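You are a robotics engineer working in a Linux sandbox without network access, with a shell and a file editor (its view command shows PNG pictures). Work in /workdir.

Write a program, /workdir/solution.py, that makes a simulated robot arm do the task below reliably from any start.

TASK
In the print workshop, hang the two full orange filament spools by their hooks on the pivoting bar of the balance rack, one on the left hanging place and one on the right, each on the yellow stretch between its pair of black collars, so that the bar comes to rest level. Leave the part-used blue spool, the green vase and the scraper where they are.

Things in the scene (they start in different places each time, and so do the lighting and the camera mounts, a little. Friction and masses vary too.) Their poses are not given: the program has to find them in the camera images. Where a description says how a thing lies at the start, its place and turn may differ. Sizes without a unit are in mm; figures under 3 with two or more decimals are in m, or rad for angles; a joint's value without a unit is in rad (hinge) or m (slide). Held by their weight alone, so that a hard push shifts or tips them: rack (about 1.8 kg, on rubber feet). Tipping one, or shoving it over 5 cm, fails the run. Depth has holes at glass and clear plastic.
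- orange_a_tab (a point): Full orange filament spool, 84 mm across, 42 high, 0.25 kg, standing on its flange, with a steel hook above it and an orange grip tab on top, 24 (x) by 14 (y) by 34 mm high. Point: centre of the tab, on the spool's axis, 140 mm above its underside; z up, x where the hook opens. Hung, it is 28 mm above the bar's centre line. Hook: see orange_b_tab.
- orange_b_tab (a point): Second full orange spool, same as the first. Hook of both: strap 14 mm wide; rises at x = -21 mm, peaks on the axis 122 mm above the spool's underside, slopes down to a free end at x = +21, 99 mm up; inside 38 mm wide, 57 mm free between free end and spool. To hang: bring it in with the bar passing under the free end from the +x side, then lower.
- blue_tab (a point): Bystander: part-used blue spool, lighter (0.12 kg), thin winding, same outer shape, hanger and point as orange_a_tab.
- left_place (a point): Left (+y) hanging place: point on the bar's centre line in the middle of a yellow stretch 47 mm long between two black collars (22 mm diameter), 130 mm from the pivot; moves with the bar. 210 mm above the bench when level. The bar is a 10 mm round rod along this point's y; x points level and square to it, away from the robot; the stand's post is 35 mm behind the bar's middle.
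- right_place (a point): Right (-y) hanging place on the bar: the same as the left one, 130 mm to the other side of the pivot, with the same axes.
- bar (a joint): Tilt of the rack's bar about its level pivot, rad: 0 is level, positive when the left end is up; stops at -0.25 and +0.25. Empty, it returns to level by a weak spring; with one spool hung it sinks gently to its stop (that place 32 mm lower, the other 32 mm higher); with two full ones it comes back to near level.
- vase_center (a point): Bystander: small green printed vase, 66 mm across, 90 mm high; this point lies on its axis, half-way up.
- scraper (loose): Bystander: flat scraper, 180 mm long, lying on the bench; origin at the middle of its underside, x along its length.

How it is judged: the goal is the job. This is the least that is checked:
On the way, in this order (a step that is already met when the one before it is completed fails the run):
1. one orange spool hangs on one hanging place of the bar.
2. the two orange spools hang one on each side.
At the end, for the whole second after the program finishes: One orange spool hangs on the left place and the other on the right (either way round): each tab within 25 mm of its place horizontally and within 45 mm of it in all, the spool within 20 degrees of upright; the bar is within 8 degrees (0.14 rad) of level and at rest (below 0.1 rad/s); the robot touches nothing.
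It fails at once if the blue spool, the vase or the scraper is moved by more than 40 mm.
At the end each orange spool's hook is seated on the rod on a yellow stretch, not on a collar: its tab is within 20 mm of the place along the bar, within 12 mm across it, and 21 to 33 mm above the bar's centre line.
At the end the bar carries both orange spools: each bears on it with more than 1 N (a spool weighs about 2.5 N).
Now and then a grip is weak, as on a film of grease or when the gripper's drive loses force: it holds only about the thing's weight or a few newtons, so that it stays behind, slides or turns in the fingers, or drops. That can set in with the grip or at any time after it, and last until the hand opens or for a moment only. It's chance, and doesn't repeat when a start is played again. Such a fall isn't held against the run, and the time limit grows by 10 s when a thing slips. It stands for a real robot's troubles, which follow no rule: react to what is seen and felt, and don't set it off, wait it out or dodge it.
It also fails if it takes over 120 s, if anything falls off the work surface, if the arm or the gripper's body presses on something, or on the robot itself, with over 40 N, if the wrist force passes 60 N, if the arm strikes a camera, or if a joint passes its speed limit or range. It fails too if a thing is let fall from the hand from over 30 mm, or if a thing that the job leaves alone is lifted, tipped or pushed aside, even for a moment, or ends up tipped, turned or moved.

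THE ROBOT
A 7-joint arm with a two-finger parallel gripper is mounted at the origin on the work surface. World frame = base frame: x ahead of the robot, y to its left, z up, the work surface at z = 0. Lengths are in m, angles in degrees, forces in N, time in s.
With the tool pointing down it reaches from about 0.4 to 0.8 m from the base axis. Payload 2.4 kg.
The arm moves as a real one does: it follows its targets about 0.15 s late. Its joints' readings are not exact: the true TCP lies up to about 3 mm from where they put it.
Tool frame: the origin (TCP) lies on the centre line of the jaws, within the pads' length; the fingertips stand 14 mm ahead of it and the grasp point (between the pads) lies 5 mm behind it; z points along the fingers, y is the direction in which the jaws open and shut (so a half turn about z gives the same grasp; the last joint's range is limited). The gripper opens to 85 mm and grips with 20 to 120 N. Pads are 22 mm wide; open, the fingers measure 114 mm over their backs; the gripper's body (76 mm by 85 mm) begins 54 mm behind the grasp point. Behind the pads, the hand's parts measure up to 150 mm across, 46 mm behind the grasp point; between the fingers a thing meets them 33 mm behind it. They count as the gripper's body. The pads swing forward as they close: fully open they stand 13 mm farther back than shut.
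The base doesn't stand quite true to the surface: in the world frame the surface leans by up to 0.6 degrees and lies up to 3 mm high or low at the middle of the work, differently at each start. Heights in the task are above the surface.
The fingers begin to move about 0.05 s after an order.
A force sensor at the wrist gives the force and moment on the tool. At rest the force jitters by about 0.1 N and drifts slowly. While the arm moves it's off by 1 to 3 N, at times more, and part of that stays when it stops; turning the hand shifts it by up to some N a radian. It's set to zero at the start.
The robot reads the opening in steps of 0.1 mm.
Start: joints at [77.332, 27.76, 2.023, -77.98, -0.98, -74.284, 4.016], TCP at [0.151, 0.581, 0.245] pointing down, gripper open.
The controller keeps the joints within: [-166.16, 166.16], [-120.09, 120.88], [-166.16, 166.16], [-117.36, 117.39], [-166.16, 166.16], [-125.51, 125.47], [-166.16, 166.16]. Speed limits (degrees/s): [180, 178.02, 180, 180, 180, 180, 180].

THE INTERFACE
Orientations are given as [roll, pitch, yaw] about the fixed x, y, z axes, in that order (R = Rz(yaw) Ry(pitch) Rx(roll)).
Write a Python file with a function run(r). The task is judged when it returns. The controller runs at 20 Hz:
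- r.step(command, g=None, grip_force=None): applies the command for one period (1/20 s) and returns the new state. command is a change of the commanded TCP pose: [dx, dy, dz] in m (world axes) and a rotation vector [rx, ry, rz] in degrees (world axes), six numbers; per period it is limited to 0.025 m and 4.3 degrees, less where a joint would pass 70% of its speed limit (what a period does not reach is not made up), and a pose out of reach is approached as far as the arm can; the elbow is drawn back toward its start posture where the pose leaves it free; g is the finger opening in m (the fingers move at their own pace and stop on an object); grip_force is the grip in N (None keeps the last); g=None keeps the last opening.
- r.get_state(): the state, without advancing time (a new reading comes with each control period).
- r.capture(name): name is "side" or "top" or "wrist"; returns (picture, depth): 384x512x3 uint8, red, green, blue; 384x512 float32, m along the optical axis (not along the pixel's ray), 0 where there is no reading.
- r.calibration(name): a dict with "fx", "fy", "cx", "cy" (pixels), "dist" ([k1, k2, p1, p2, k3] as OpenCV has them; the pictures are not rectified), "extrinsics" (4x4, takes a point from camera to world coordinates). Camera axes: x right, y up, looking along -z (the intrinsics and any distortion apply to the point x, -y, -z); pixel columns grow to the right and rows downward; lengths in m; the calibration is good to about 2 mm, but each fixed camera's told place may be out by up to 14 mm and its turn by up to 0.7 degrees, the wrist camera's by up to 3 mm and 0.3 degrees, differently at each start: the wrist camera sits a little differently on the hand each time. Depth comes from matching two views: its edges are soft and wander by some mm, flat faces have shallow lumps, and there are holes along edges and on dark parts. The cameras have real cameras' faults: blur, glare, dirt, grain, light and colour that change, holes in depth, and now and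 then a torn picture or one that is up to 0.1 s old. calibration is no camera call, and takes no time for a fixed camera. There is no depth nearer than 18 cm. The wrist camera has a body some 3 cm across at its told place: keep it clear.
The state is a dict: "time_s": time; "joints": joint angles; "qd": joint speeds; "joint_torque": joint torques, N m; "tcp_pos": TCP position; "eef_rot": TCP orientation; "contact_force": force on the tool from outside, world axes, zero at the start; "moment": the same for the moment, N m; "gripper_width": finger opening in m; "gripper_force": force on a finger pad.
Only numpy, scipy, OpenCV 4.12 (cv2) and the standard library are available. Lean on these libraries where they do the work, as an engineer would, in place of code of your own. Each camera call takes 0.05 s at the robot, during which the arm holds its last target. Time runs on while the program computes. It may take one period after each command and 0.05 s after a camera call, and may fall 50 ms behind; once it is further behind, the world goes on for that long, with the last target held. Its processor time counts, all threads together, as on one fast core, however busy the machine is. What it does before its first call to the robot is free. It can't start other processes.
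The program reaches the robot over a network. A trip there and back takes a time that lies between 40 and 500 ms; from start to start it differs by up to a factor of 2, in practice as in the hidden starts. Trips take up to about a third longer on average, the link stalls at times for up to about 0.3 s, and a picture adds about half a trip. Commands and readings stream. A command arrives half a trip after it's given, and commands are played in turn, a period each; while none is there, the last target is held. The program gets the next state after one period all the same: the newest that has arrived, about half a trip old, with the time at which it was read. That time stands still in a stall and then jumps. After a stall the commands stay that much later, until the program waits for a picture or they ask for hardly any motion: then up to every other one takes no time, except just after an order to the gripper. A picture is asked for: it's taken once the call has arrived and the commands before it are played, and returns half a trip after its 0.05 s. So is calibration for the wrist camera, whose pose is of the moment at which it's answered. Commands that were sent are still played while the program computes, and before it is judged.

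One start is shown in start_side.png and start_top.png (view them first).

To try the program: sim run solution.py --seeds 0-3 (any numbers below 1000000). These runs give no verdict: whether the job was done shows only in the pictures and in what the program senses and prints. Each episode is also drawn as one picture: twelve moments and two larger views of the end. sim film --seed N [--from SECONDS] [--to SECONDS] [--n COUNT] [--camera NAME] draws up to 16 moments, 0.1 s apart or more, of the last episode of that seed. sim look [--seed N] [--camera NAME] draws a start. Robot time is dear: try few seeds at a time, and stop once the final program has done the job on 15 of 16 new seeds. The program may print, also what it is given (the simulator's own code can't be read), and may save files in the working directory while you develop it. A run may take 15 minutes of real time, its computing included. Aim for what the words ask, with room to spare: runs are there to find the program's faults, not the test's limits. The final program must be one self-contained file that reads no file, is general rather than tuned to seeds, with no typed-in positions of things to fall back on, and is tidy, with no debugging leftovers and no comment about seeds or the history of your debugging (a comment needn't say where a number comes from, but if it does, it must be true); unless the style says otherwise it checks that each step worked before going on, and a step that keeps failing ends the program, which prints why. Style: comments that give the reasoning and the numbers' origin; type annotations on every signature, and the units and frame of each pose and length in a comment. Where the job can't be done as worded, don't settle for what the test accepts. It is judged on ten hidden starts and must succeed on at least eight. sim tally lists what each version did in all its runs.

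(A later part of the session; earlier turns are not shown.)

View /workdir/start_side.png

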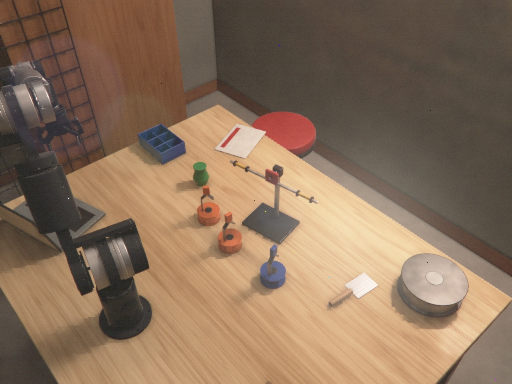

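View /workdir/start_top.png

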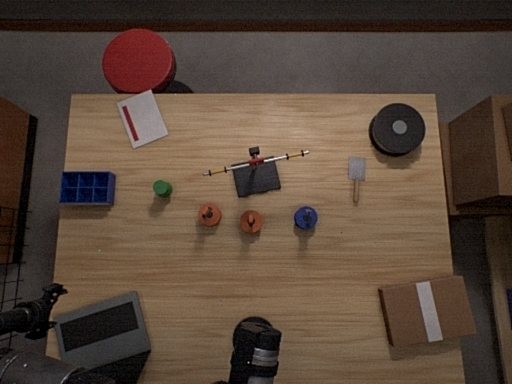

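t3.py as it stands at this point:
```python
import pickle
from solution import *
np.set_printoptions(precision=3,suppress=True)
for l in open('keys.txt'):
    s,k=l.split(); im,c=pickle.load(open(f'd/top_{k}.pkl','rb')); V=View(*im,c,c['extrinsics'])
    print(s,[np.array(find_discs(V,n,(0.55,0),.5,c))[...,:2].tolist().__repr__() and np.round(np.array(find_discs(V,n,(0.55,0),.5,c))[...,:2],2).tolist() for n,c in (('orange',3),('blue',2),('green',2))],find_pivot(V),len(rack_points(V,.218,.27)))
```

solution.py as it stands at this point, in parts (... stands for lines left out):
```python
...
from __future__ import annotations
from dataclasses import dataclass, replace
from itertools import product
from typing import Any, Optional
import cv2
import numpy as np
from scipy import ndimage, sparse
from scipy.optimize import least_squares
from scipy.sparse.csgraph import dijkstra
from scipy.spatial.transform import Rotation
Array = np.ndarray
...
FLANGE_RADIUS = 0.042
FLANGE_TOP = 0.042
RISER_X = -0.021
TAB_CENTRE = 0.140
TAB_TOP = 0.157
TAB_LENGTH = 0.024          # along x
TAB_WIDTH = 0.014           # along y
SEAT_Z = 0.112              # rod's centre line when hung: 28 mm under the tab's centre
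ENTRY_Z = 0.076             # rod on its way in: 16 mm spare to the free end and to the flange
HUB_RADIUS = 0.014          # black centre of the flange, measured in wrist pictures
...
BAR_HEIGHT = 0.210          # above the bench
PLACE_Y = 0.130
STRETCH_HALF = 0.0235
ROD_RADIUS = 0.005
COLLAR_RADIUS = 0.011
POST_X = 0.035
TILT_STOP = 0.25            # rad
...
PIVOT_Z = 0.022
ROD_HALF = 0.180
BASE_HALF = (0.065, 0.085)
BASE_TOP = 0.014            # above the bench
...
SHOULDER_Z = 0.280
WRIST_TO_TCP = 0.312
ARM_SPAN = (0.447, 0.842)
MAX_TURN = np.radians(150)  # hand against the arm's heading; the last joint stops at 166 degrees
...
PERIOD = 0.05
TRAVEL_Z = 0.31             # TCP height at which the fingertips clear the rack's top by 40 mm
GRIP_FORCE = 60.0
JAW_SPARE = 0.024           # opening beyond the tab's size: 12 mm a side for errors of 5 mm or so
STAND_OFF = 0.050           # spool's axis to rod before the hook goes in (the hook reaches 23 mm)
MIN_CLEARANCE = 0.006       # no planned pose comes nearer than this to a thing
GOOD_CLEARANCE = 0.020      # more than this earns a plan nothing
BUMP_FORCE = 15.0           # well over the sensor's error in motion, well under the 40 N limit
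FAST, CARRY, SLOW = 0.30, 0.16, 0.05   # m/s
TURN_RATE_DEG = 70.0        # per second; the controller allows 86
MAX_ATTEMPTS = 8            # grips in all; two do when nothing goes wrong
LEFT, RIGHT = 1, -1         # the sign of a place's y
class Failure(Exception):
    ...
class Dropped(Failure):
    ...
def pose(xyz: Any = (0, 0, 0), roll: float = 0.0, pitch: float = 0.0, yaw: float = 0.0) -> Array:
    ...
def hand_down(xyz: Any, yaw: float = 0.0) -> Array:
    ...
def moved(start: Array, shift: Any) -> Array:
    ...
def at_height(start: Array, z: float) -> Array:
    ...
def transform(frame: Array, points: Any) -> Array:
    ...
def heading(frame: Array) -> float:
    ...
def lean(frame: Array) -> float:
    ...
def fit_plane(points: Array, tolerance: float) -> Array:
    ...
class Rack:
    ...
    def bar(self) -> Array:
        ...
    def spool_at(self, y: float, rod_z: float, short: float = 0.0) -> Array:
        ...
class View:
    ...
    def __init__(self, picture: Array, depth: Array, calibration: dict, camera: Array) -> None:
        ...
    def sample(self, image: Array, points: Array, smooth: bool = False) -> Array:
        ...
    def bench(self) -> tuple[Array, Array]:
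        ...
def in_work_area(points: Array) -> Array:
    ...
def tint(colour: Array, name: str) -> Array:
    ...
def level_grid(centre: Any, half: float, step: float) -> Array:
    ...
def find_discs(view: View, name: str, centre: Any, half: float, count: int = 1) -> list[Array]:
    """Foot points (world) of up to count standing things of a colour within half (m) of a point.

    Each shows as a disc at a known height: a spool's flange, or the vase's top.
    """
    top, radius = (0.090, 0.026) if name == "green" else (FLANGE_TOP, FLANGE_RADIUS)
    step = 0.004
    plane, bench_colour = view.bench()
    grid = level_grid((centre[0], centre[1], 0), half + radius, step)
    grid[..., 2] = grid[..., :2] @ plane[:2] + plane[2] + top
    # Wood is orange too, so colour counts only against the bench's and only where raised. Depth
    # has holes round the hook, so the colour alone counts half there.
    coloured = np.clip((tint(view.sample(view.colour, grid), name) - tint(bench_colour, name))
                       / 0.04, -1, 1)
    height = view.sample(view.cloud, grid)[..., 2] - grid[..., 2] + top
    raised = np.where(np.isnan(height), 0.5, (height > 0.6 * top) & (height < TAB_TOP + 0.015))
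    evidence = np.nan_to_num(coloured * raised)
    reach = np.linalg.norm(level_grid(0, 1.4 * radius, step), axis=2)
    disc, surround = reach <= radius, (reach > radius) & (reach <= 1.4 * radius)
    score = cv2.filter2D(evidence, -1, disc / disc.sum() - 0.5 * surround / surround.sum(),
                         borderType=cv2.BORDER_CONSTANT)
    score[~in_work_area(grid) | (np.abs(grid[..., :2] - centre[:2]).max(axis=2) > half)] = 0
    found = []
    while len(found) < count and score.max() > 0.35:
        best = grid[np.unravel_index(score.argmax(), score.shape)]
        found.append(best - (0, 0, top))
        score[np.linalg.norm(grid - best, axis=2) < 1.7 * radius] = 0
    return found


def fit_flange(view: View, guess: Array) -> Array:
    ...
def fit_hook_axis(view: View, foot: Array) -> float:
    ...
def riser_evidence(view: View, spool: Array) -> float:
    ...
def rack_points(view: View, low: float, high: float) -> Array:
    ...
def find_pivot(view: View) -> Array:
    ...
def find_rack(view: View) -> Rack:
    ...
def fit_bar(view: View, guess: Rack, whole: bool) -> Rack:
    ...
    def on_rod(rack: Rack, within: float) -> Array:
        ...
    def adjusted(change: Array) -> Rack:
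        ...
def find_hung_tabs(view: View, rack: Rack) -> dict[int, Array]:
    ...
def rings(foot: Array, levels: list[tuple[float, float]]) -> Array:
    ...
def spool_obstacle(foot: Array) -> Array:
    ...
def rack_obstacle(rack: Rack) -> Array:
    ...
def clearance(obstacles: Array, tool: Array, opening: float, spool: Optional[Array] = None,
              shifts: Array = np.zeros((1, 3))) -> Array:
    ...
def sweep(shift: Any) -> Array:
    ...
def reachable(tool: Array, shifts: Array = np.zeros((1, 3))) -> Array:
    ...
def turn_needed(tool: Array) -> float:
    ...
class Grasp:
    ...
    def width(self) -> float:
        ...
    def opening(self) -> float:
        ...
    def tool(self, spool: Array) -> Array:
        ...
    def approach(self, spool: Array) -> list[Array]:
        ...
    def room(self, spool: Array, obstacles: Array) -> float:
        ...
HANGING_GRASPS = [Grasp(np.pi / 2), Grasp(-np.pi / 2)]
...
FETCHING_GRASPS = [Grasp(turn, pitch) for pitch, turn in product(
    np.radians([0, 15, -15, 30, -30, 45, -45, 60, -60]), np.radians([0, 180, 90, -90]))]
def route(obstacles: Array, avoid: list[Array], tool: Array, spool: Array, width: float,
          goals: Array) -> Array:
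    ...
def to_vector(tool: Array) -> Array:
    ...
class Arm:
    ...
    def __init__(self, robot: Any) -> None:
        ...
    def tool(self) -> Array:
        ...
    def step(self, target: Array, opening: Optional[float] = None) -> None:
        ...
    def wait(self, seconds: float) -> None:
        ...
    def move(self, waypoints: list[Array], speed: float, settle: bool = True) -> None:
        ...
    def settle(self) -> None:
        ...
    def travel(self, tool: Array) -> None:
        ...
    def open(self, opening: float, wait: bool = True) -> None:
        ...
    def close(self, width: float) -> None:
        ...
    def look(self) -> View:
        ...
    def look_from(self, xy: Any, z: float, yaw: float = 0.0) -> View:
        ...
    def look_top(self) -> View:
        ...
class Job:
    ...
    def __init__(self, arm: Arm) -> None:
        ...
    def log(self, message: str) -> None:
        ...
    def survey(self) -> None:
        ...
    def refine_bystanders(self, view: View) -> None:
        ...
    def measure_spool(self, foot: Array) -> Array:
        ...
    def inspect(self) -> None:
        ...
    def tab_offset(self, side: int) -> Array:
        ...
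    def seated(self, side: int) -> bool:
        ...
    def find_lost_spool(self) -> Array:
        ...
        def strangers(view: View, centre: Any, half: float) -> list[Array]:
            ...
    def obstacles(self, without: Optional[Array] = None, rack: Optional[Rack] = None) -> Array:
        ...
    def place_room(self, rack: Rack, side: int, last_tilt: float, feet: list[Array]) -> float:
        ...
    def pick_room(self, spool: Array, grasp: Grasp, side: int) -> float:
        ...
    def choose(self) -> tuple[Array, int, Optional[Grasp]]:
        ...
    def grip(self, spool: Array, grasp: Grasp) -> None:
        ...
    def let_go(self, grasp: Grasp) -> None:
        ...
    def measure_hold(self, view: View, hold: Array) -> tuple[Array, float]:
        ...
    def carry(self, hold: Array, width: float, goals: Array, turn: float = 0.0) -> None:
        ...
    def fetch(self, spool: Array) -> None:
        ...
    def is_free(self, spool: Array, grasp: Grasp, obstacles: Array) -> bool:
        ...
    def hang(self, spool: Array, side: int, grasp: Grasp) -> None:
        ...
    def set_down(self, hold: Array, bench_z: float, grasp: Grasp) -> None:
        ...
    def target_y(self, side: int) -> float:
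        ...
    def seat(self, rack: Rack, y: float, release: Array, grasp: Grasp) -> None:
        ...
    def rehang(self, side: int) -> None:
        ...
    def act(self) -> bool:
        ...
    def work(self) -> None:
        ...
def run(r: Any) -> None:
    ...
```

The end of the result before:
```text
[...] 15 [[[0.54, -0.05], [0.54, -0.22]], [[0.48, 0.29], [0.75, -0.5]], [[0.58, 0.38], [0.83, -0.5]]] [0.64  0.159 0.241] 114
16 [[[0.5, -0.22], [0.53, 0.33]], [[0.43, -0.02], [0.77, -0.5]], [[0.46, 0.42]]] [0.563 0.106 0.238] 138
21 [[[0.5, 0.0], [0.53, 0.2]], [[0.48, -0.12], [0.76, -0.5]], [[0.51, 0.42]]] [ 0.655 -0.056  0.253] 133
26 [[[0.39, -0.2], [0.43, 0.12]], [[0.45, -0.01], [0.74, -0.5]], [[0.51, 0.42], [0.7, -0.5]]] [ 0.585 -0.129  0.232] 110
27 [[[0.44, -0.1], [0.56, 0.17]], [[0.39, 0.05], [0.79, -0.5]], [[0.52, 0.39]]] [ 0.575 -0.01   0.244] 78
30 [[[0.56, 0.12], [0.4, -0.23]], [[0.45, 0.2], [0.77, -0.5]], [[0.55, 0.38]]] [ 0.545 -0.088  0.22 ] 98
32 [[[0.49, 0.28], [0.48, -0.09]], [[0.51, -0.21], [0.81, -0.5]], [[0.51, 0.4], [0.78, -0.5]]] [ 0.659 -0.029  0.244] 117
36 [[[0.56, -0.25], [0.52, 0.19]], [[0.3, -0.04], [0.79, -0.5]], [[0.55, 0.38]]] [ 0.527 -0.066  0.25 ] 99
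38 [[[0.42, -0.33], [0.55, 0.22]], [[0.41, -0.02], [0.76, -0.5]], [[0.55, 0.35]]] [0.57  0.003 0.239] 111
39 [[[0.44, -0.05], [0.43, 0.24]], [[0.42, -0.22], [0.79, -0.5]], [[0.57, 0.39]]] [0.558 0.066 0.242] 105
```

```bash
cd /workdir; python3 - <<'E'
s=open('solution.py').read()
a=s.index("    grid = level_grid((centre[0], centre[1], 0), half + radius, step)");b=s.index("    score[~in_work_area(grid)")
s=s[:a]+'''    grid = level_grid((centre[0], centre[1], 0), half + 1.5 * radius, step)
    grid[..., 2] = grid[..., :2] @ plane[:2] + plane[2] + top
    # Wood is orange too, so colour counts only against the bench's, and not where depth shows
    # the bench. Holes in depth, as round the hook, get the benefit of the doubt.
    coloured = np.tanh((tint(view.sample(view.colour, grid), name) - tint(bench_colour, name)) / 0.08)
    height = view.sample(view.cloud, grid)[..., 2] - grid[..., 2] + top
    raised = np.float32(height > 0.6 * top)
    evidence = np.nan_to_num(coloured * np.where(np.isnan(height), 0.7, raised))
    # A raised surround means that this is part of something bigger.
    reach = np.linalg.norm(level_grid(0, 1.5 * radius, step), axis=2)
    disc, surround = reach <= radius, (reach > 1.15 * radius) & (reach <= 1.5 * radius)
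    score = (cv2.filter2D(evidence, -1, disc / disc.sum())
             - cv2.filter2D(np.maximum(evidence, 0) * raised, -1, surround / surround.sum()))
'''+s[b:]
s=s.replace("score.max() > 0.35","score.max() > 0.2")
open('solution.py','w').write(s)
E
sed 's/        best = grid\[np.unr/        print(name,round(float(score.max()),2),end=" "); best = grid[np.unr/; s/score.max() > 0.2/score.max() > 0.05/' solution.py > dbg.py; sed 's/from solution/from dbg/; s/np.array(find_discs(V,n,(0.55,0),.5,c))\[...,:2\].tolist().__repr__() and //' t3.py > t3b.py; python3 t3b.py
```

```text
orange 0.47 orange 0.43 orange 0.06 blue 0.76 blue 0.38 green 0.86 green 0.06 11 [[[0.34, 0.28], [0.52, -0.24], [0.41, 0.31]], [[0.43, -0.02], [0.66, 0.05]], [[0.53, 0.4], [0.69, 0.2]]] [0.613 0.039 0.234] 128
orange 0.81 orange 0.78 orange 0.4 blue 0.74 blue 0.33 green 0.91 green 0.08 12 [[[0.35, 0.26], [0.48, -0.15], [0.67, 0.01]], [[0.47, 0.06], [0.74, -0.5]], [[0.59, 0.4], [0.71, 0.15]]] [0.619 0.016 0.238] 125
orange 0.8 orange 0.73 orange 0.25 blue 0.87 blue 0.44 green 0.91 green 0.15 15 [[[0.54, -0.05], [0.54, -0.22], [0.71, 0.19]], [[0.48, 0.3], [0.61, -0.36]], [[0.58, 0.38], [0.59, -0.34]]] [0.64  0.159 0.241] 114
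orange 0.81 orange 0.8 orange 0.27 blue 0.84 blue 0.27 green 0.87 green 0.1 16 [[[0.5, -0.22], [0.53, 0.33], [0.61, 0.12]], [[0.43, -0.02], [0.77, -0.5]], [[0.46, 0.42], [0.43, -0.02]]] [0.563 0.106 0.238] 138
orange 0.84 orange 0.83 orange 0.41 blue 0.87 blue 0.32 green 0.81 21 [[[0.53, 0.2], [0.5, 0.0], [0.71, -0.07]], [[0.48, -0.12], [0.77, -0.5]], [[0.51, 0.41]]] [ 0.655 -0.056  0.253] 133
orange 0.77 orange 0.74 orange 0.17 blue 0.82 blue 0.31 green 0.87 green 0.16 26 [[[0.39, -0.2], [0.43, 0.12], [0.61, -0.14]], [[0.45, -0.0], [0.74, -0.5]], [[0.51, 0.42], [0.66, -0.0]]] [ 0.585 -0.129  0.232] 110
orange 0.81 orange 0.75 orange 0.36 blue 0.88 blue 0.25 green 0.81 green 0.19 27 [[[0.44, -0.1], [0.56, 0.17], [0.62, -0.02]], [[0.39, 0.05], [0.79, -0.5]], [[0.52, 0.39], [0.39, 0.04]]] [ 0.575 -0.01   0.244] 78
orange 0.82 orange 0.77 orange 0.19 blue 0.94 blue 0.33 green 0.83 green 0.12 30 [[[0.56, 0.12], [0.4, -0.23], [0.55, -0.12]], [[0.45, 0.2], [0.77, -0.5]], [[0.55, 0.38], [0.6, -0.1]]] [ 0.545 -0.088  0.22 ] 98
orange 0.69 orange 0.64 blue 0.92 blue 0.38 green 0.85 green 0.15 32 [[[0.49, 0.28], [0.48, -0.09]], [[0.51, -0.21], [0.71, -0.03]], [[0.51, 0.4], [0.71, -0.48]]] [ 0.659 -0.029  0.244] 117
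orange 0.76 orange 0.72 orange 0.14 blue 0.83 blue 0.4 green 0.9 green 0.09 36 [[[0.56, -0.25], [0.52, 0.19], [0.53, -0.07]], [[0.3, -0.04], [0.55, -0.08]], [[0.55, 0.38], [0.3, -0.04]]] [ 0.527 -0.066  0.25 ] 99
orange 0.88 orange 0.8 orange 0.34 blue 0.8 blue 0.34 green 0.85 green 0.11 38 [[[0.42, -0.32], [0.55, 0.22], [0.61, -0.01]], [[0.41, -0.02], [0.56, 0.04]], [[0.55, 0.35], [0.52, 0.13]]] [0.57  0.003 0.239] 111
orange 0.82 orange 0.77 blue 0.74 blue 0.39 green 0.82 green 0.09 39 [[[0.44, -0.05], [0.43, 0.24]], [[0.42, -0.22], [0.59, 0.07]], [[0.57, 0.4], [0.73, -0.49]]] [0.558 0.066 0.242] 105
```

```bash
cd /workdir; python3 - <<'E'
s=open('solution.py').read()
s=s.replace("np.float32(height > 0.6 * top)","np.float32((height > 0.6 * top) & (height < top + 0.04))")
s=s.replace("""and not where depth shows
    # the bench. Holes""","""and only at the disc's
    # height. Holes""")
open('solution.py','w').write(s)
E
sed 's/        best = grid\[np.unr/        print(name,round(float(score.max()),2),end=" "); best = grid[np.unr/; s/score.max() > 0.2/score.max() > 0.05/' solution.py > dbg.py; python3 t3b.py | cut -c1-110
cat > harness.py <<'E'

import pickle as _pk, zlib as _z, traceback as _tb
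_run=run
class _R:
    def __init__(s,r): s.r=r; s.caps=[]; s.log=[]
    def step(s,*a,**k):
        st=s.r.step(*a,**k); s.log.append((a,st)); return st
    def capture(s,n):
        im=s.r.capture(n); s.caps.append((n,im,s.r.get_state())); return im
    def __getattr__(s,n): return getattr(s.r,n)
def run(r):
    w=_R(r); top=r.calibration('top'); cal=r.calibration('wrist'); s0=r.get_state(); k=_z.crc32(top['extrinsics'].tobytes())
    try: _run(w)
    except Exception: print(_tb.format_exc())
    print('KEY',k); _pk.dump(dict(caps=w.caps,log=w.log,top=top,cal=cal,s0=s0),open(f'd/run_{k}.pkl','wb'))
E
cat > go.sh <<'E'
cat solution.py $2 harness.py > dev.py; sim run dev.py --seeds $1 | tee out.txt
grep -E "^seed [0-9]+:|KEY" out.txt | paste - - | awk '{gsub(":","",$2); system("mv d/run_"$NF".pkl d/s"$2".pkl")}'
E
bash go.sh 1
```

```text
orange 0.45 orange 0.36 orange 0.07 blue 0.71 blue 0.3 green 0.86 11 [[[0.34, 0.28], [0.52, -0.24], [0.4, 0.32
orange 0.71 orange 0.69 orange 0.1 blue 0.68 blue 0.33 green 0.91 green 0.07 12 [[[0.35, 0.26], [0.48, -0.15],
orange 0.71 orange 0.67 orange 0.05 blue 0.76 blue 0.44 green 0.91 green 0.15 15 [[[0.54, -0.05], [0.54, -0.22
orange 0.79 orange 0.7 orange 0.07 blue 0.77 blue 0.27 green 0.87 green 0.09 16 [[[0.5, -0.22], [0.53, 0.33], 
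orange 0.75 orange 0.7 orange 0.08 blue 0.74 blue 0.32 green 0.81 21 [[[0.53, 0.2], [0.5, 0.0], [0.69, -0.45]]
orange 0.74 orange 0.68 blue 0.73 blue 0.31 green 0.87 green 0.14 26 [[[0.39, -0.2], [0.43, 0.12]], [[0.45, -0
orange 0.7 orange 0.66 orange 0.18 blue 0.8 blue 0.25 green 0.81 green 0.18 27 [[[0.44, -0.1], [0.56, 0.17], [
orange 0.74 orange 0.7 orange 0.06 blue 0.81 blue 0.33 green 0.83 green 0.11 30 [[[0.56, 0.12], [0.4, -0.23], 
orange 0.6 orange 0.56 blue 0.79 blue 0.37 green 0.85 green 0.15 32 [[[0.48, -0.09], [0.49, 0.28]], [[0.51, -0
orange 0.66 orange 0.66 blue 0.77 blue 0.26 green 0.9 green 0.08 36 [[[0.52, 0.19], [0.56, -0.25]], [[0.3, -0.
orange 0.79 orange 0.69 orange 0.17 blue 0.77 blue 0.33 green 0.85 green 0.09 38 [[[0.42, -0.32], [0.55, 0.22]
orange 0.73 orange 0.72 blue 0.61 blue 0.25 green 0.82 green 0.09 39 [[[0.44, -0.05], [0.43, 0.24]], [[0.42, -
seed 1: ran (79.92 s, 1.09 s of it while the program computed)
  peaks (forces smoothed over 0.04 s; joint_speed as a share of its limit): {'wrist_N': 11.66, 'joint_speed': 0.48}
  printed:
    [ 13.6 s] spool at [0.476 0.317 0.   ], hook toward 40 deg
    [ 25.4 s] spool at [ 0.467 -0.115  0.001], hook toward -158 deg
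    [ 25.4 s] next: left place, 129 mm of room there
    [ 35.3 s] lifted; slip 0.7 mm
    [ 41.4 s] at the bar; slip 0.2 mm, bar off by [ 3.6  0.7 -0.2] mm
    [ 52.5 s] bar tilt -0.252 rad; tabs from their places (mm): {1: [1.1, 17.3, 27.6]}
    [ 52.5 s] next: right place, 130 mm of room there
    [ 60.5 s] lifted; slip 0.7 mm
    [ 67.3 s] at the bar; slip 0.0 mm, bar off by [-1.7 -3.2 -0.4] mm
    [ 78.3 s] bar tilt -0.008 rad; tabs from their places (mm): {1: [2.1, 13.6, 26.6], -1: [0.6, 7.6, 26.8]}
    [ 78.3 s] done: both spools hang and the bar is level
    KEY 2918819616
seed 1 drawn, picture: /workdir/pics/film_17_1.png
1 run
```

View /workdir/pics/film_17_1.png

```bash
cd /workdir; cat > show.py <<'E'
import pickle,sys,cv2,numpy as np
o=pickle.load(open(f'd/s{sys.argv[1]}.pkl','rb'))
caps=o['caps']; sel=[int(x) for x in sys.argv[2:]] or range(len(caps))
ims=[]
for i in sel:
    n,(im,d),s=caps[i]; x=im[...,::-1].copy(); cv2.putText(x,f"{i} t={s['time_s']:.1f}",(5,20),0,.6,(255,255,255),2); ims.append(x)
while len(ims)%4: ims.append(ims[0]*0)
cv2.imwrite('m.png',np.vstack([np.hstack(ims[i:i+4]) for i in range(0,len(ims),4)]))
E
cat > trace.py <<'E'
import pickle,sys,numpy as np
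np.set_printoptions(precision=4,suppress=True,linewidth=200)
o=pickle.load(open(f'd/s{sys.argv[1]}.pkl','rb'));a,b=map(float,sys.argv[2:4]);k=int(sys.argv[4]) if len(sys.argv)>4 else 3
for c,s in [x for x in o['log'] if a<=x[1]['time_s']<=b][::k]:
    print(f"{s['time_s']:.2f}",s['tcp_pos'],s['eef_rot'].round(1),s['contact_force'].round(1),round(s['gripper_width'],4),round(s['gripper_force'],1),round(abs(s['qd']).max(),1),'cmd',round(np.linalg.norm(c[0][:3])*1000,1))
E
python3 show.py 1; python3 trace.py 1 29 49 4
```

View /workdir/m.png

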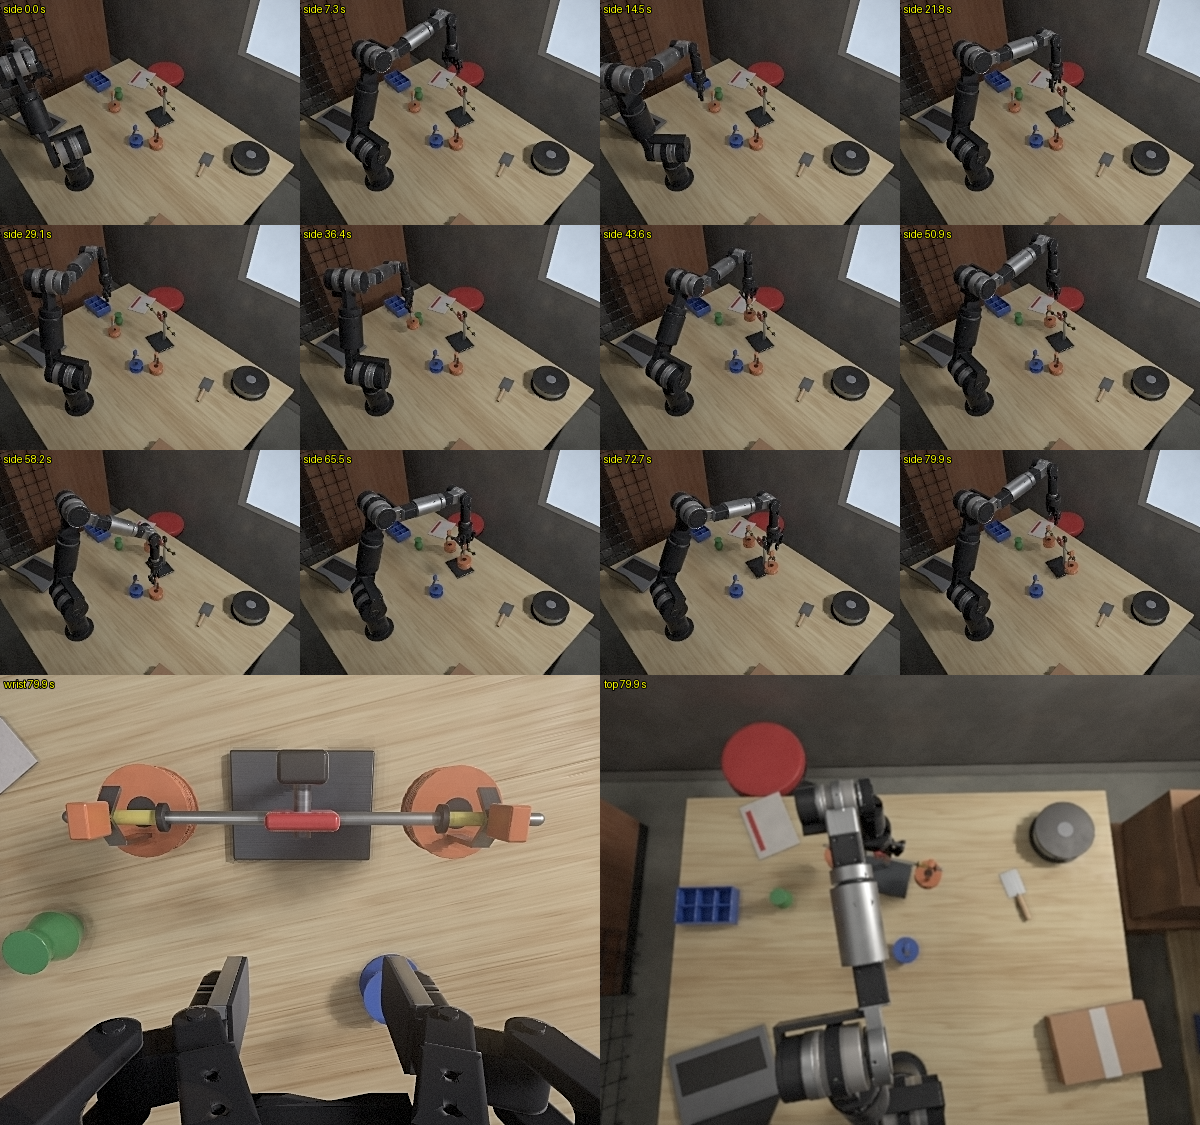

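```text
29.02 [0.4755 0.3172 0.31  ] [180.  -0. -50.] [-3.6  1.9 -0.1] 0.048 0.0 3.0 cmd 0.0
29.23 [0.4756 0.3172 0.31  ] [-180.   -0.  -50.] [-3.7  2.  -0.1] 0.048 0.0 2.8 cmd 0.0
29.42 [0.4756 0.3172 0.31  ] [-180.   -0.  -50.] [-3.7  1.9 -0.2] 0.048 0.0 2.6 cmd 0.0
29.62 [0.4756 0.3172 0.31  ] [180.  -0. -50.] [-3.7  1.8 -0.2] 0.048 0.0 2.4 cmd 0.0
29.82 [0.4756 0.3172 0.31  ] [-180.   -0.  -50.] [-3.6  1.9 -0.2] 0.048 0.0 2.2 cmd 0.0
29.98 [0.4756 0.3172 0.31  ] [-180.    0.  -50.] [-3.7  1.9 -0.1] 0.048 0.0 2.3 cmd 1.1
30.15 [0.4756 0.3172 0.31  ] [-180.   -0.  -50.] [-3.7  1.9 -0. ] 0.048 0.0 1.9 cmd 5.7
30.41 [0.4756 0.3172 0.31  ] [-180.   -0.  -50.] [-3.7  1.9 -0.1] 0.048 0.0 1.7 cmd 8.0
30.60 [0.476  0.3175 0.3089] [-179.9   -0.   -50. ] [-3.3  2.1  0.6] 0.048 0.0 6.2 cmd 8.0
30.80 [0.476  0.3175 0.2919] [-179.9   -0.   -50. ] [-3.9  1.3  1.3] 0.048 0.0 17.0 cmd 5.4
30.99 [0.4756 0.3172 0.2629] [180.   0. -50.] [-3.3  1.3 -0.1] 0.048 0.0 20.3 cmd 0.8
31.18 [0.4755 0.3172 0.2323] [179.9   0.  -50. ] [-3.7  2.4  0.1] 0.048 0.0 20.3 cmd 2.1
31.39 [0.4751 0.3169 0.2038] [179.9   0.  -50. ] [-4.   2.2  0.2] 0.048 0.0 12.5 cmd 3.7
31.58 [0.4754 0.3171 0.1934] [179.9   0.  -50. ] [-3.9  1.9 -0.2] 0.048 0.0 3.6 cmd 3.7
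31.80 [0.4759 0.3175 0.1872] [-179.9   -0.   -50. ] [-4.   2.   0.4] 0.048 0.0 6.1 cmd 2.3
32.02 [0.4756 0.3172 0.1722] [-180.    0.  -50.] [-4.   1.9 -0.1] 0.048 0.0 9.0 cmd 0.2
32.19 [0.4755 0.3172 0.1591] [180.   0. -50.] [-4.1  2.   0.1] 0.048 0.0 9.0 cmd 0.0
32.41 [0.4754 0.3171 0.1463] [180.   0. -50.] [-3.8  2.5 -0.2] 0.048 0.0 4.5 cmd 0.0
32.62 [0.4756 0.3172 0.1428] [180.   0. -50.] [-4.1  2.   0. ] 0.048 0.0 0.9 cmd 0.0
32.77 [0.4755 0.3172 0.1426] [-180.   -0.  -50.] [-4.2  2.1  0.2] 0.048 0.0 0.9 cmd 0.0
33.02 [0.4752 0.317  0.1422] [180.   0. -50.] [-4.1  1.9  0.4] 0.048 0.0 0.7 cmd 0.0
33.21 [0.475  0.3168 0.142 ] [179.9   0.  -50. ] [-4.1  1.9  0.1] 0.0348 0.0 0.6 cmd 0.0
33.38 [0.4755 0.3171 0.1423] [180.  -0. -50.] [-4.2  1.7  0.5] 0.0229 61.0 0.6 cmd 0.0
33.61 [0.4755 0.3171 0.1423] [180.   0. -50.] [-4.5  1.5 -0.3] 0.0229 61.0 0.5 cmd 1.1
33.80 [0.4755 0.3172 0.1423] [-180.    0.  -50.] [-4.1  1.7 -1.3] 0.0229 60.8 0.7 cmd 2.5
34.02 [0.4755 0.3173 0.1424] [-180.    0.  -50.] [-4.   1.8 -2.4] 0.0229 60.7 0.7 cmd 1.4
34.17 [0.4753 0.3171 0.1433] [179.9   0.  -50. ] [-4.   1.8 -2.7] 0.0229 60.7 2.8 cmd 0.0
34.39 [0.4755 0.3172 0.1516] [179.9   0.  -50. ] [-4.2  1.9 -2.5] 0.0229 60.7 5.6 cmd 0.0
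34.59 [0.4757 0.3174 0.16  ] [-180.   -0.  -50.] [-3.9  1.9 -2. ] 0.0229 60.7 3.0 cmd 0.0
35.47 [0.4756 0.3173 0.1627] [-180.   -0.  -50.] [-4.   2.  -2.3] 0.0229 60.7 0.1 cmd 1.1
35.64 [0.4756 0.3173 0.1627] [-180.   -0.  -50.] [-3.9  2.  -2.3] 0.0229 60.7 0.2 cmd 5.7
35.85 [0.4755 0.3172 0.1629] [180.  -0. -50.] [-3.8  2.2 -2.6] 0.0229 60.7 1.8 cmd 8.0
36.06 [0.4751 0.3168 0.1697] [179.8   0.  -50. ] [-3.8  1.9 -3.3] 0.0229 60.7 9.9 cmd 8.0
36.26 [0.4756 0.3171 0.1953] [180.  -0. -50.] [-4.1  2.2 -2.2] 0.0229 60.7 18.5 cmd 4.7
36.43 [0.4757 0.3172 0.2234] [-179.9   -0.   -50. ] [-3.7  1.2 -2.6] 0.0229 60.7 20.2 cmd 0.1
36.72 [0.4754 0.3179 0.2623] [-179.9    0.   -50. ] [-3.6  2.  -1.8] 0.0229 60.7 13.3 cmd 4.4
36.92 [0.4755 0.3176 0.2742] [-179.9    0.   -50. ] [-3.8  1.8 -1.9] 0.0229 60.7 2.5 cmd 7.3
37.13 [0.4744 0.3124 0.2755] [180.   -0.  -51.3] [-4.1  2.3 -2.8] 0.0229 60.7 8.4 cmd 8.0
37.33 [0.4761 0.2956 0.2755] [180.   -0.  -55.5] [-4.5  2.9 -2.3] 0.0229 60.7 13.1 cmd 8.0
37.53 [0.4869 0.2738 0.2757] [-180.    -0.   -61.8] [-4.   2.4 -2.4] 0.0229 60.7 17.0 cmd 8.0
37.71 [0.5059 0.2539 0.2759] [-179.9   -0.   -67.9] [-4.   3.3 -2.3] 0.0229 60.7 16.8 cmd 7.9
37.90 [0.5278 0.2324 0.2756] [-179.9   -0.   -74.6] [-3.6  3.  -2. ] 0.0229 60.7 17.5 cmd 7.3
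38.13 [0.5545 0.2062 0.2756] [-179.9    0.   -82.7] [-3.7  3.2 -2. ] 0.0229 60.7 18.5 cmd 4.7
38.33 [0.5772 0.1868 0.2757] [-179.9   -0.   -89.7] [-3.9  2.8 -1.5] 0.0229 60.7 26.1 cmd 0.2
38.47 [0.5965 0.179  0.276 ] [-179.9   -0.   -95.3] [-3.5  4.4 -2. ] 0.0229 60.7 31.4 cmd 0.0
38.72 [0.6242 0.1797 0.2751] [-179.9    0.  -102.2] [-2.7  4.2 -2. ] 0.0229 60.7 14.6 cmd 0.0
38.91 [0.6288 0.1822 0.2751] [ 180.     0.  -103.3] [-3.   4.  -2.1] 0.0229 60.7 4.3 cmd 0.0
39.14 [0.6295 0.1833 0.2748] [ 180.    -0.  -103.3] [-3.1  4.  -2.3] 0.0229 60.7 3.4 cmd 0.0
39.33 [0.6298 0.1834 0.2757] [-180.     0.  -103.3] [-3.   4.2 -2.2] 0.0229 60.7 3.1 cmd 0.0
39.52 [0.6294 0.1832 0.2754] [ 180.    -0.  -103.3] [-3.   4.1 -2.3] 0.0229 60.7 2.9 cmd 0.0
39.68 [0.6292 0.1831 0.2753] [ 180.    -0.  -103.3] [-3.   4.  -2.2] 0.0229 60.7 2.9 cmd 0.0
39.85 [0.6293 0.1832 0.2753] [ 180.    -0.  -103.3] [-3.   4.1 -2.4] 0.0229 60.7 2.6 cmd 0.0
40.14 [0.6294 0.1832 0.2752] [ 180.    -0.  -103.3] [-3.   4.1 -2.4] 0.0229 60.7 2.2 cmd 0.0
40.34 [0.6294 0.1832 0.2752] [ 180.    -0.  -103.3] [-3.   4.1 -2.3] 0.0229 60.7 2.2 cmd 0.0
40.54 [0.6294 0.1832 0.2752] [ 180.    -0.  -103.3] [-3.1  4.2 -2.4] 0.0229 60.7 2.0 cmd 0.0
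40.75 [0.6294 0.1832 0.2752] [ 180.    -0.  -103.3] [-3.1  4.  -2.3] 0.0229 60.7 1.8 cmd 0.0
41.57 [0.6295 0.1832 0.2753] [-180.    -0.  -103.3] [-3.1  4.1 -2.1] 0.0229 60.7 0.1 cmd 1.0
41.79 [0.6294 0.1832 0.2752] [-180.    -0.  -103.3] [-3.2  4.1 -2.2] 0.0229 60.7 0.1 cmd 3.1
42.00 [0.6297 0.1832 0.2753] [-180.    -0.  -103.3] [-3.2  4.2 -2.2] 0.0229 60.7 2.0 cmd 3.7
42.19 [0.6351 0.1836 0.2759] [ 180.    -0.3 -103.3] [-2.9  3.9 -1.9] 0.0229 60.7 8.8 cmd 3.7
42.42 [0.6473 0.1819 0.2752] [ 179.8   -0.5 -103.3] [-3.3  4.2 -2.4] 0.0229 60.7 16.0 cmd 1.9
42.61 [0.6612 0.1785 0.2748] [ 179.7   -0.6 -103.4] [-3.1  3.9 -2.2] 0.0229 60.7 16.5 cmd 0.3
42.82 [0.6752 0.1751 0.2748] [ 179.7   -0.6 -103.4] [-2.6  4.  -2.4] 0.0229 60.7 12.9 cmd 1.4
43.02 [0.6818 0.1736 0.2747] [ 179.7   -0.6 -103.4] [-3.   3.9 -2.2] 0.0229 60.7 2.9 cmd 2.0
43.22 [0.6826 0.1736 0.2743] [ 179.8   -0.6 -103.3] [-3.3  4.2 -1.8] 0.0229 60.7 3.0 cmd 2.0
43.41 [0.6827 0.1736 0.2682] [ 179.8   -0.5 -103.3] [-3.1  3.9 -2.1] 0.0229 60.7 5.1 cmd 2.0
43.61 [0.6826 0.1735 0.2597] [ 179.7   -0.6 -103.3] [-2.9  3.9 -2.2] 0.0229 60.7 5.3 cmd 2.0
43.82 [0.6826 0.1735 0.2513] [ 179.7   -0.6 -103.3] [-2.3  3.8 -2. ] 0.0229 60.7 5.3 cmd 2.0
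44.01 [0.6826 0.1734 0.2437] [ 179.7   -0.6 -103.3] [-3.   3.9 -1.9] 0.0229 60.7 5.2 cmd 2.0
44.22 [0.6826 0.1727 0.2355] [ 179.8   -0.6 -103.3] [-2.4  3.6 -1.5] 0.0229 60.7 5.3 cmd 1.7
44.42 [0.6822 0.1714 0.2278] [ 179.8   -0.5 -103.3] [-2.1  4.  -1.2] 0.0229 60.7 5.5 cmd 0.6
44.59 [0.6817 0.1696 0.221 ] [ 179.8   -0.6 -103.3] [-1.9  4.1 -1.4] 0.0229 60.7 5.1 cmd 0.0
44.81 [0.6811 0.1669 0.2145] [ 179.7   -0.6 -103.3] [-1.6  4.2 -1.6] 0.0229 60.7 3.0 cmd 0.0
45.02 [0.6808 0.1658 0.2122] [ 179.7   -0.6 -103.4] [-2.4  4.  -1.5] 0.0229 60.7 0.5 cmd 0.0
45.20 [0.6808 0.1653 0.2119] [ 179.7   -0.6 -103.4] [-3.   4.3 -1.4] 0.0229 60.7 0.3 cmd 0.0
45.42 [0.6808 0.1657 0.2117] [ 179.7   -0.6 -103.4] [-2.7  3.8  0.1] 0.0253 0.0 0.7 cmd 0.0
45.61 [0.6809 0.1659 0.2117] [ 179.7   -0.6 -103.3] [-2.7  3.9  0.1] 0.048 0.0 0.4 cmd 0.0
45.79 [0.6808 0.166  0.2116] [ 179.7   -0.6 -103.3] [-2.7  3.8 -0. ] 0.048 0.0 0.4 cmd 1.4
46.01 [0.6809 0.166  0.212 ] [ 179.7   -0.6 -103.3] [-2.9  3.8  0.1] 0.048 0.0 0.3 cmd 4.3
46.21 [0.681  0.1661 0.2123] [ 179.8   -0.6 -103.3] [-2.8  3.8 -0.1] 0.048 0.0 0.6 cmd 5.0
46.42 [0.6804 0.166  0.2204] [ 179.7   -0.6 -103.3] [-3.4  4.7 -0.6] 0.048 0.0 9.0 cmd 2.1
46.62 [0.6812 0.1663 0.2392] [ 179.8   -0.6 -103.3] [-3.3  3.6  0.2] 0.048 0.0 11.2 cmd 2.1
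46.76 [0.6813 0.1664 0.25  ] [ 179.8   -0.5 -103.3] [-2.7  3.6 -0.1] 0.048 0.0 9.3 cmd 6.8
46.94 [0.6814 0.1665 0.2597] [ 179.8   -0.5 -103.3] [-3.3  4.4  0.4] 0.048 0.0 4.1 cmd 2.6
47.22 [0.6807 0.1663 0.2735] [ 179.6   -0.6 -103.3] [-3.5  4.1  0.1] 0.048 0.0 15.6 cmd 2.8
47.41 [0.6817 0.1666 0.2992] [ 179.8   -0.5 -103.3] [-2.3  3.5  1.2] 0.048 0.0 15.6 cmd 6.5
47.61 [0.6812 0.1659 0.31  ] [ 179.8   -0.5 -102.6] [-2.6  3.9 -0.3] 0.048 0.0 14.0 cmd 6.5
47.82 [0.6757 0.1572 0.3171] [179.8  -0.5 -95.9] [-2.7  3.7 -0. ] 0.048 0.0 52.4 cmd 6.5
47.98 [0.6668 0.1431 0.328 ] [179.8  -0.4 -85.6] [-3.   3.4  0.4] 0.048 0.0 68.5 cmd 6.5
48.22 [0.6538 0.1214 0.3447] [179.9  -0.3 -69.6] [-2.3  3.2 -0.4] 0.048 0.0 71.9 cmd 6.5
48.42 [0.6422 0.1027 0.3587] [180.   -0.3 -55.6] [-4.3  2.4 -0.2] 0.048 0.0 73.0 cmd 5.3
48.61 [0.6311 0.0847 0.3722] [-180.    -0.2  -42.1] [-4.   1.   0.1] 0.048 0.0 73.6 cmd 1.6
48.79 [0.6208 0.0676 0.3849] [180.   -0.2 -29.8] [-3.   0.7 -0.4] 0.048 0.0 65.9 cmd 0.0
```

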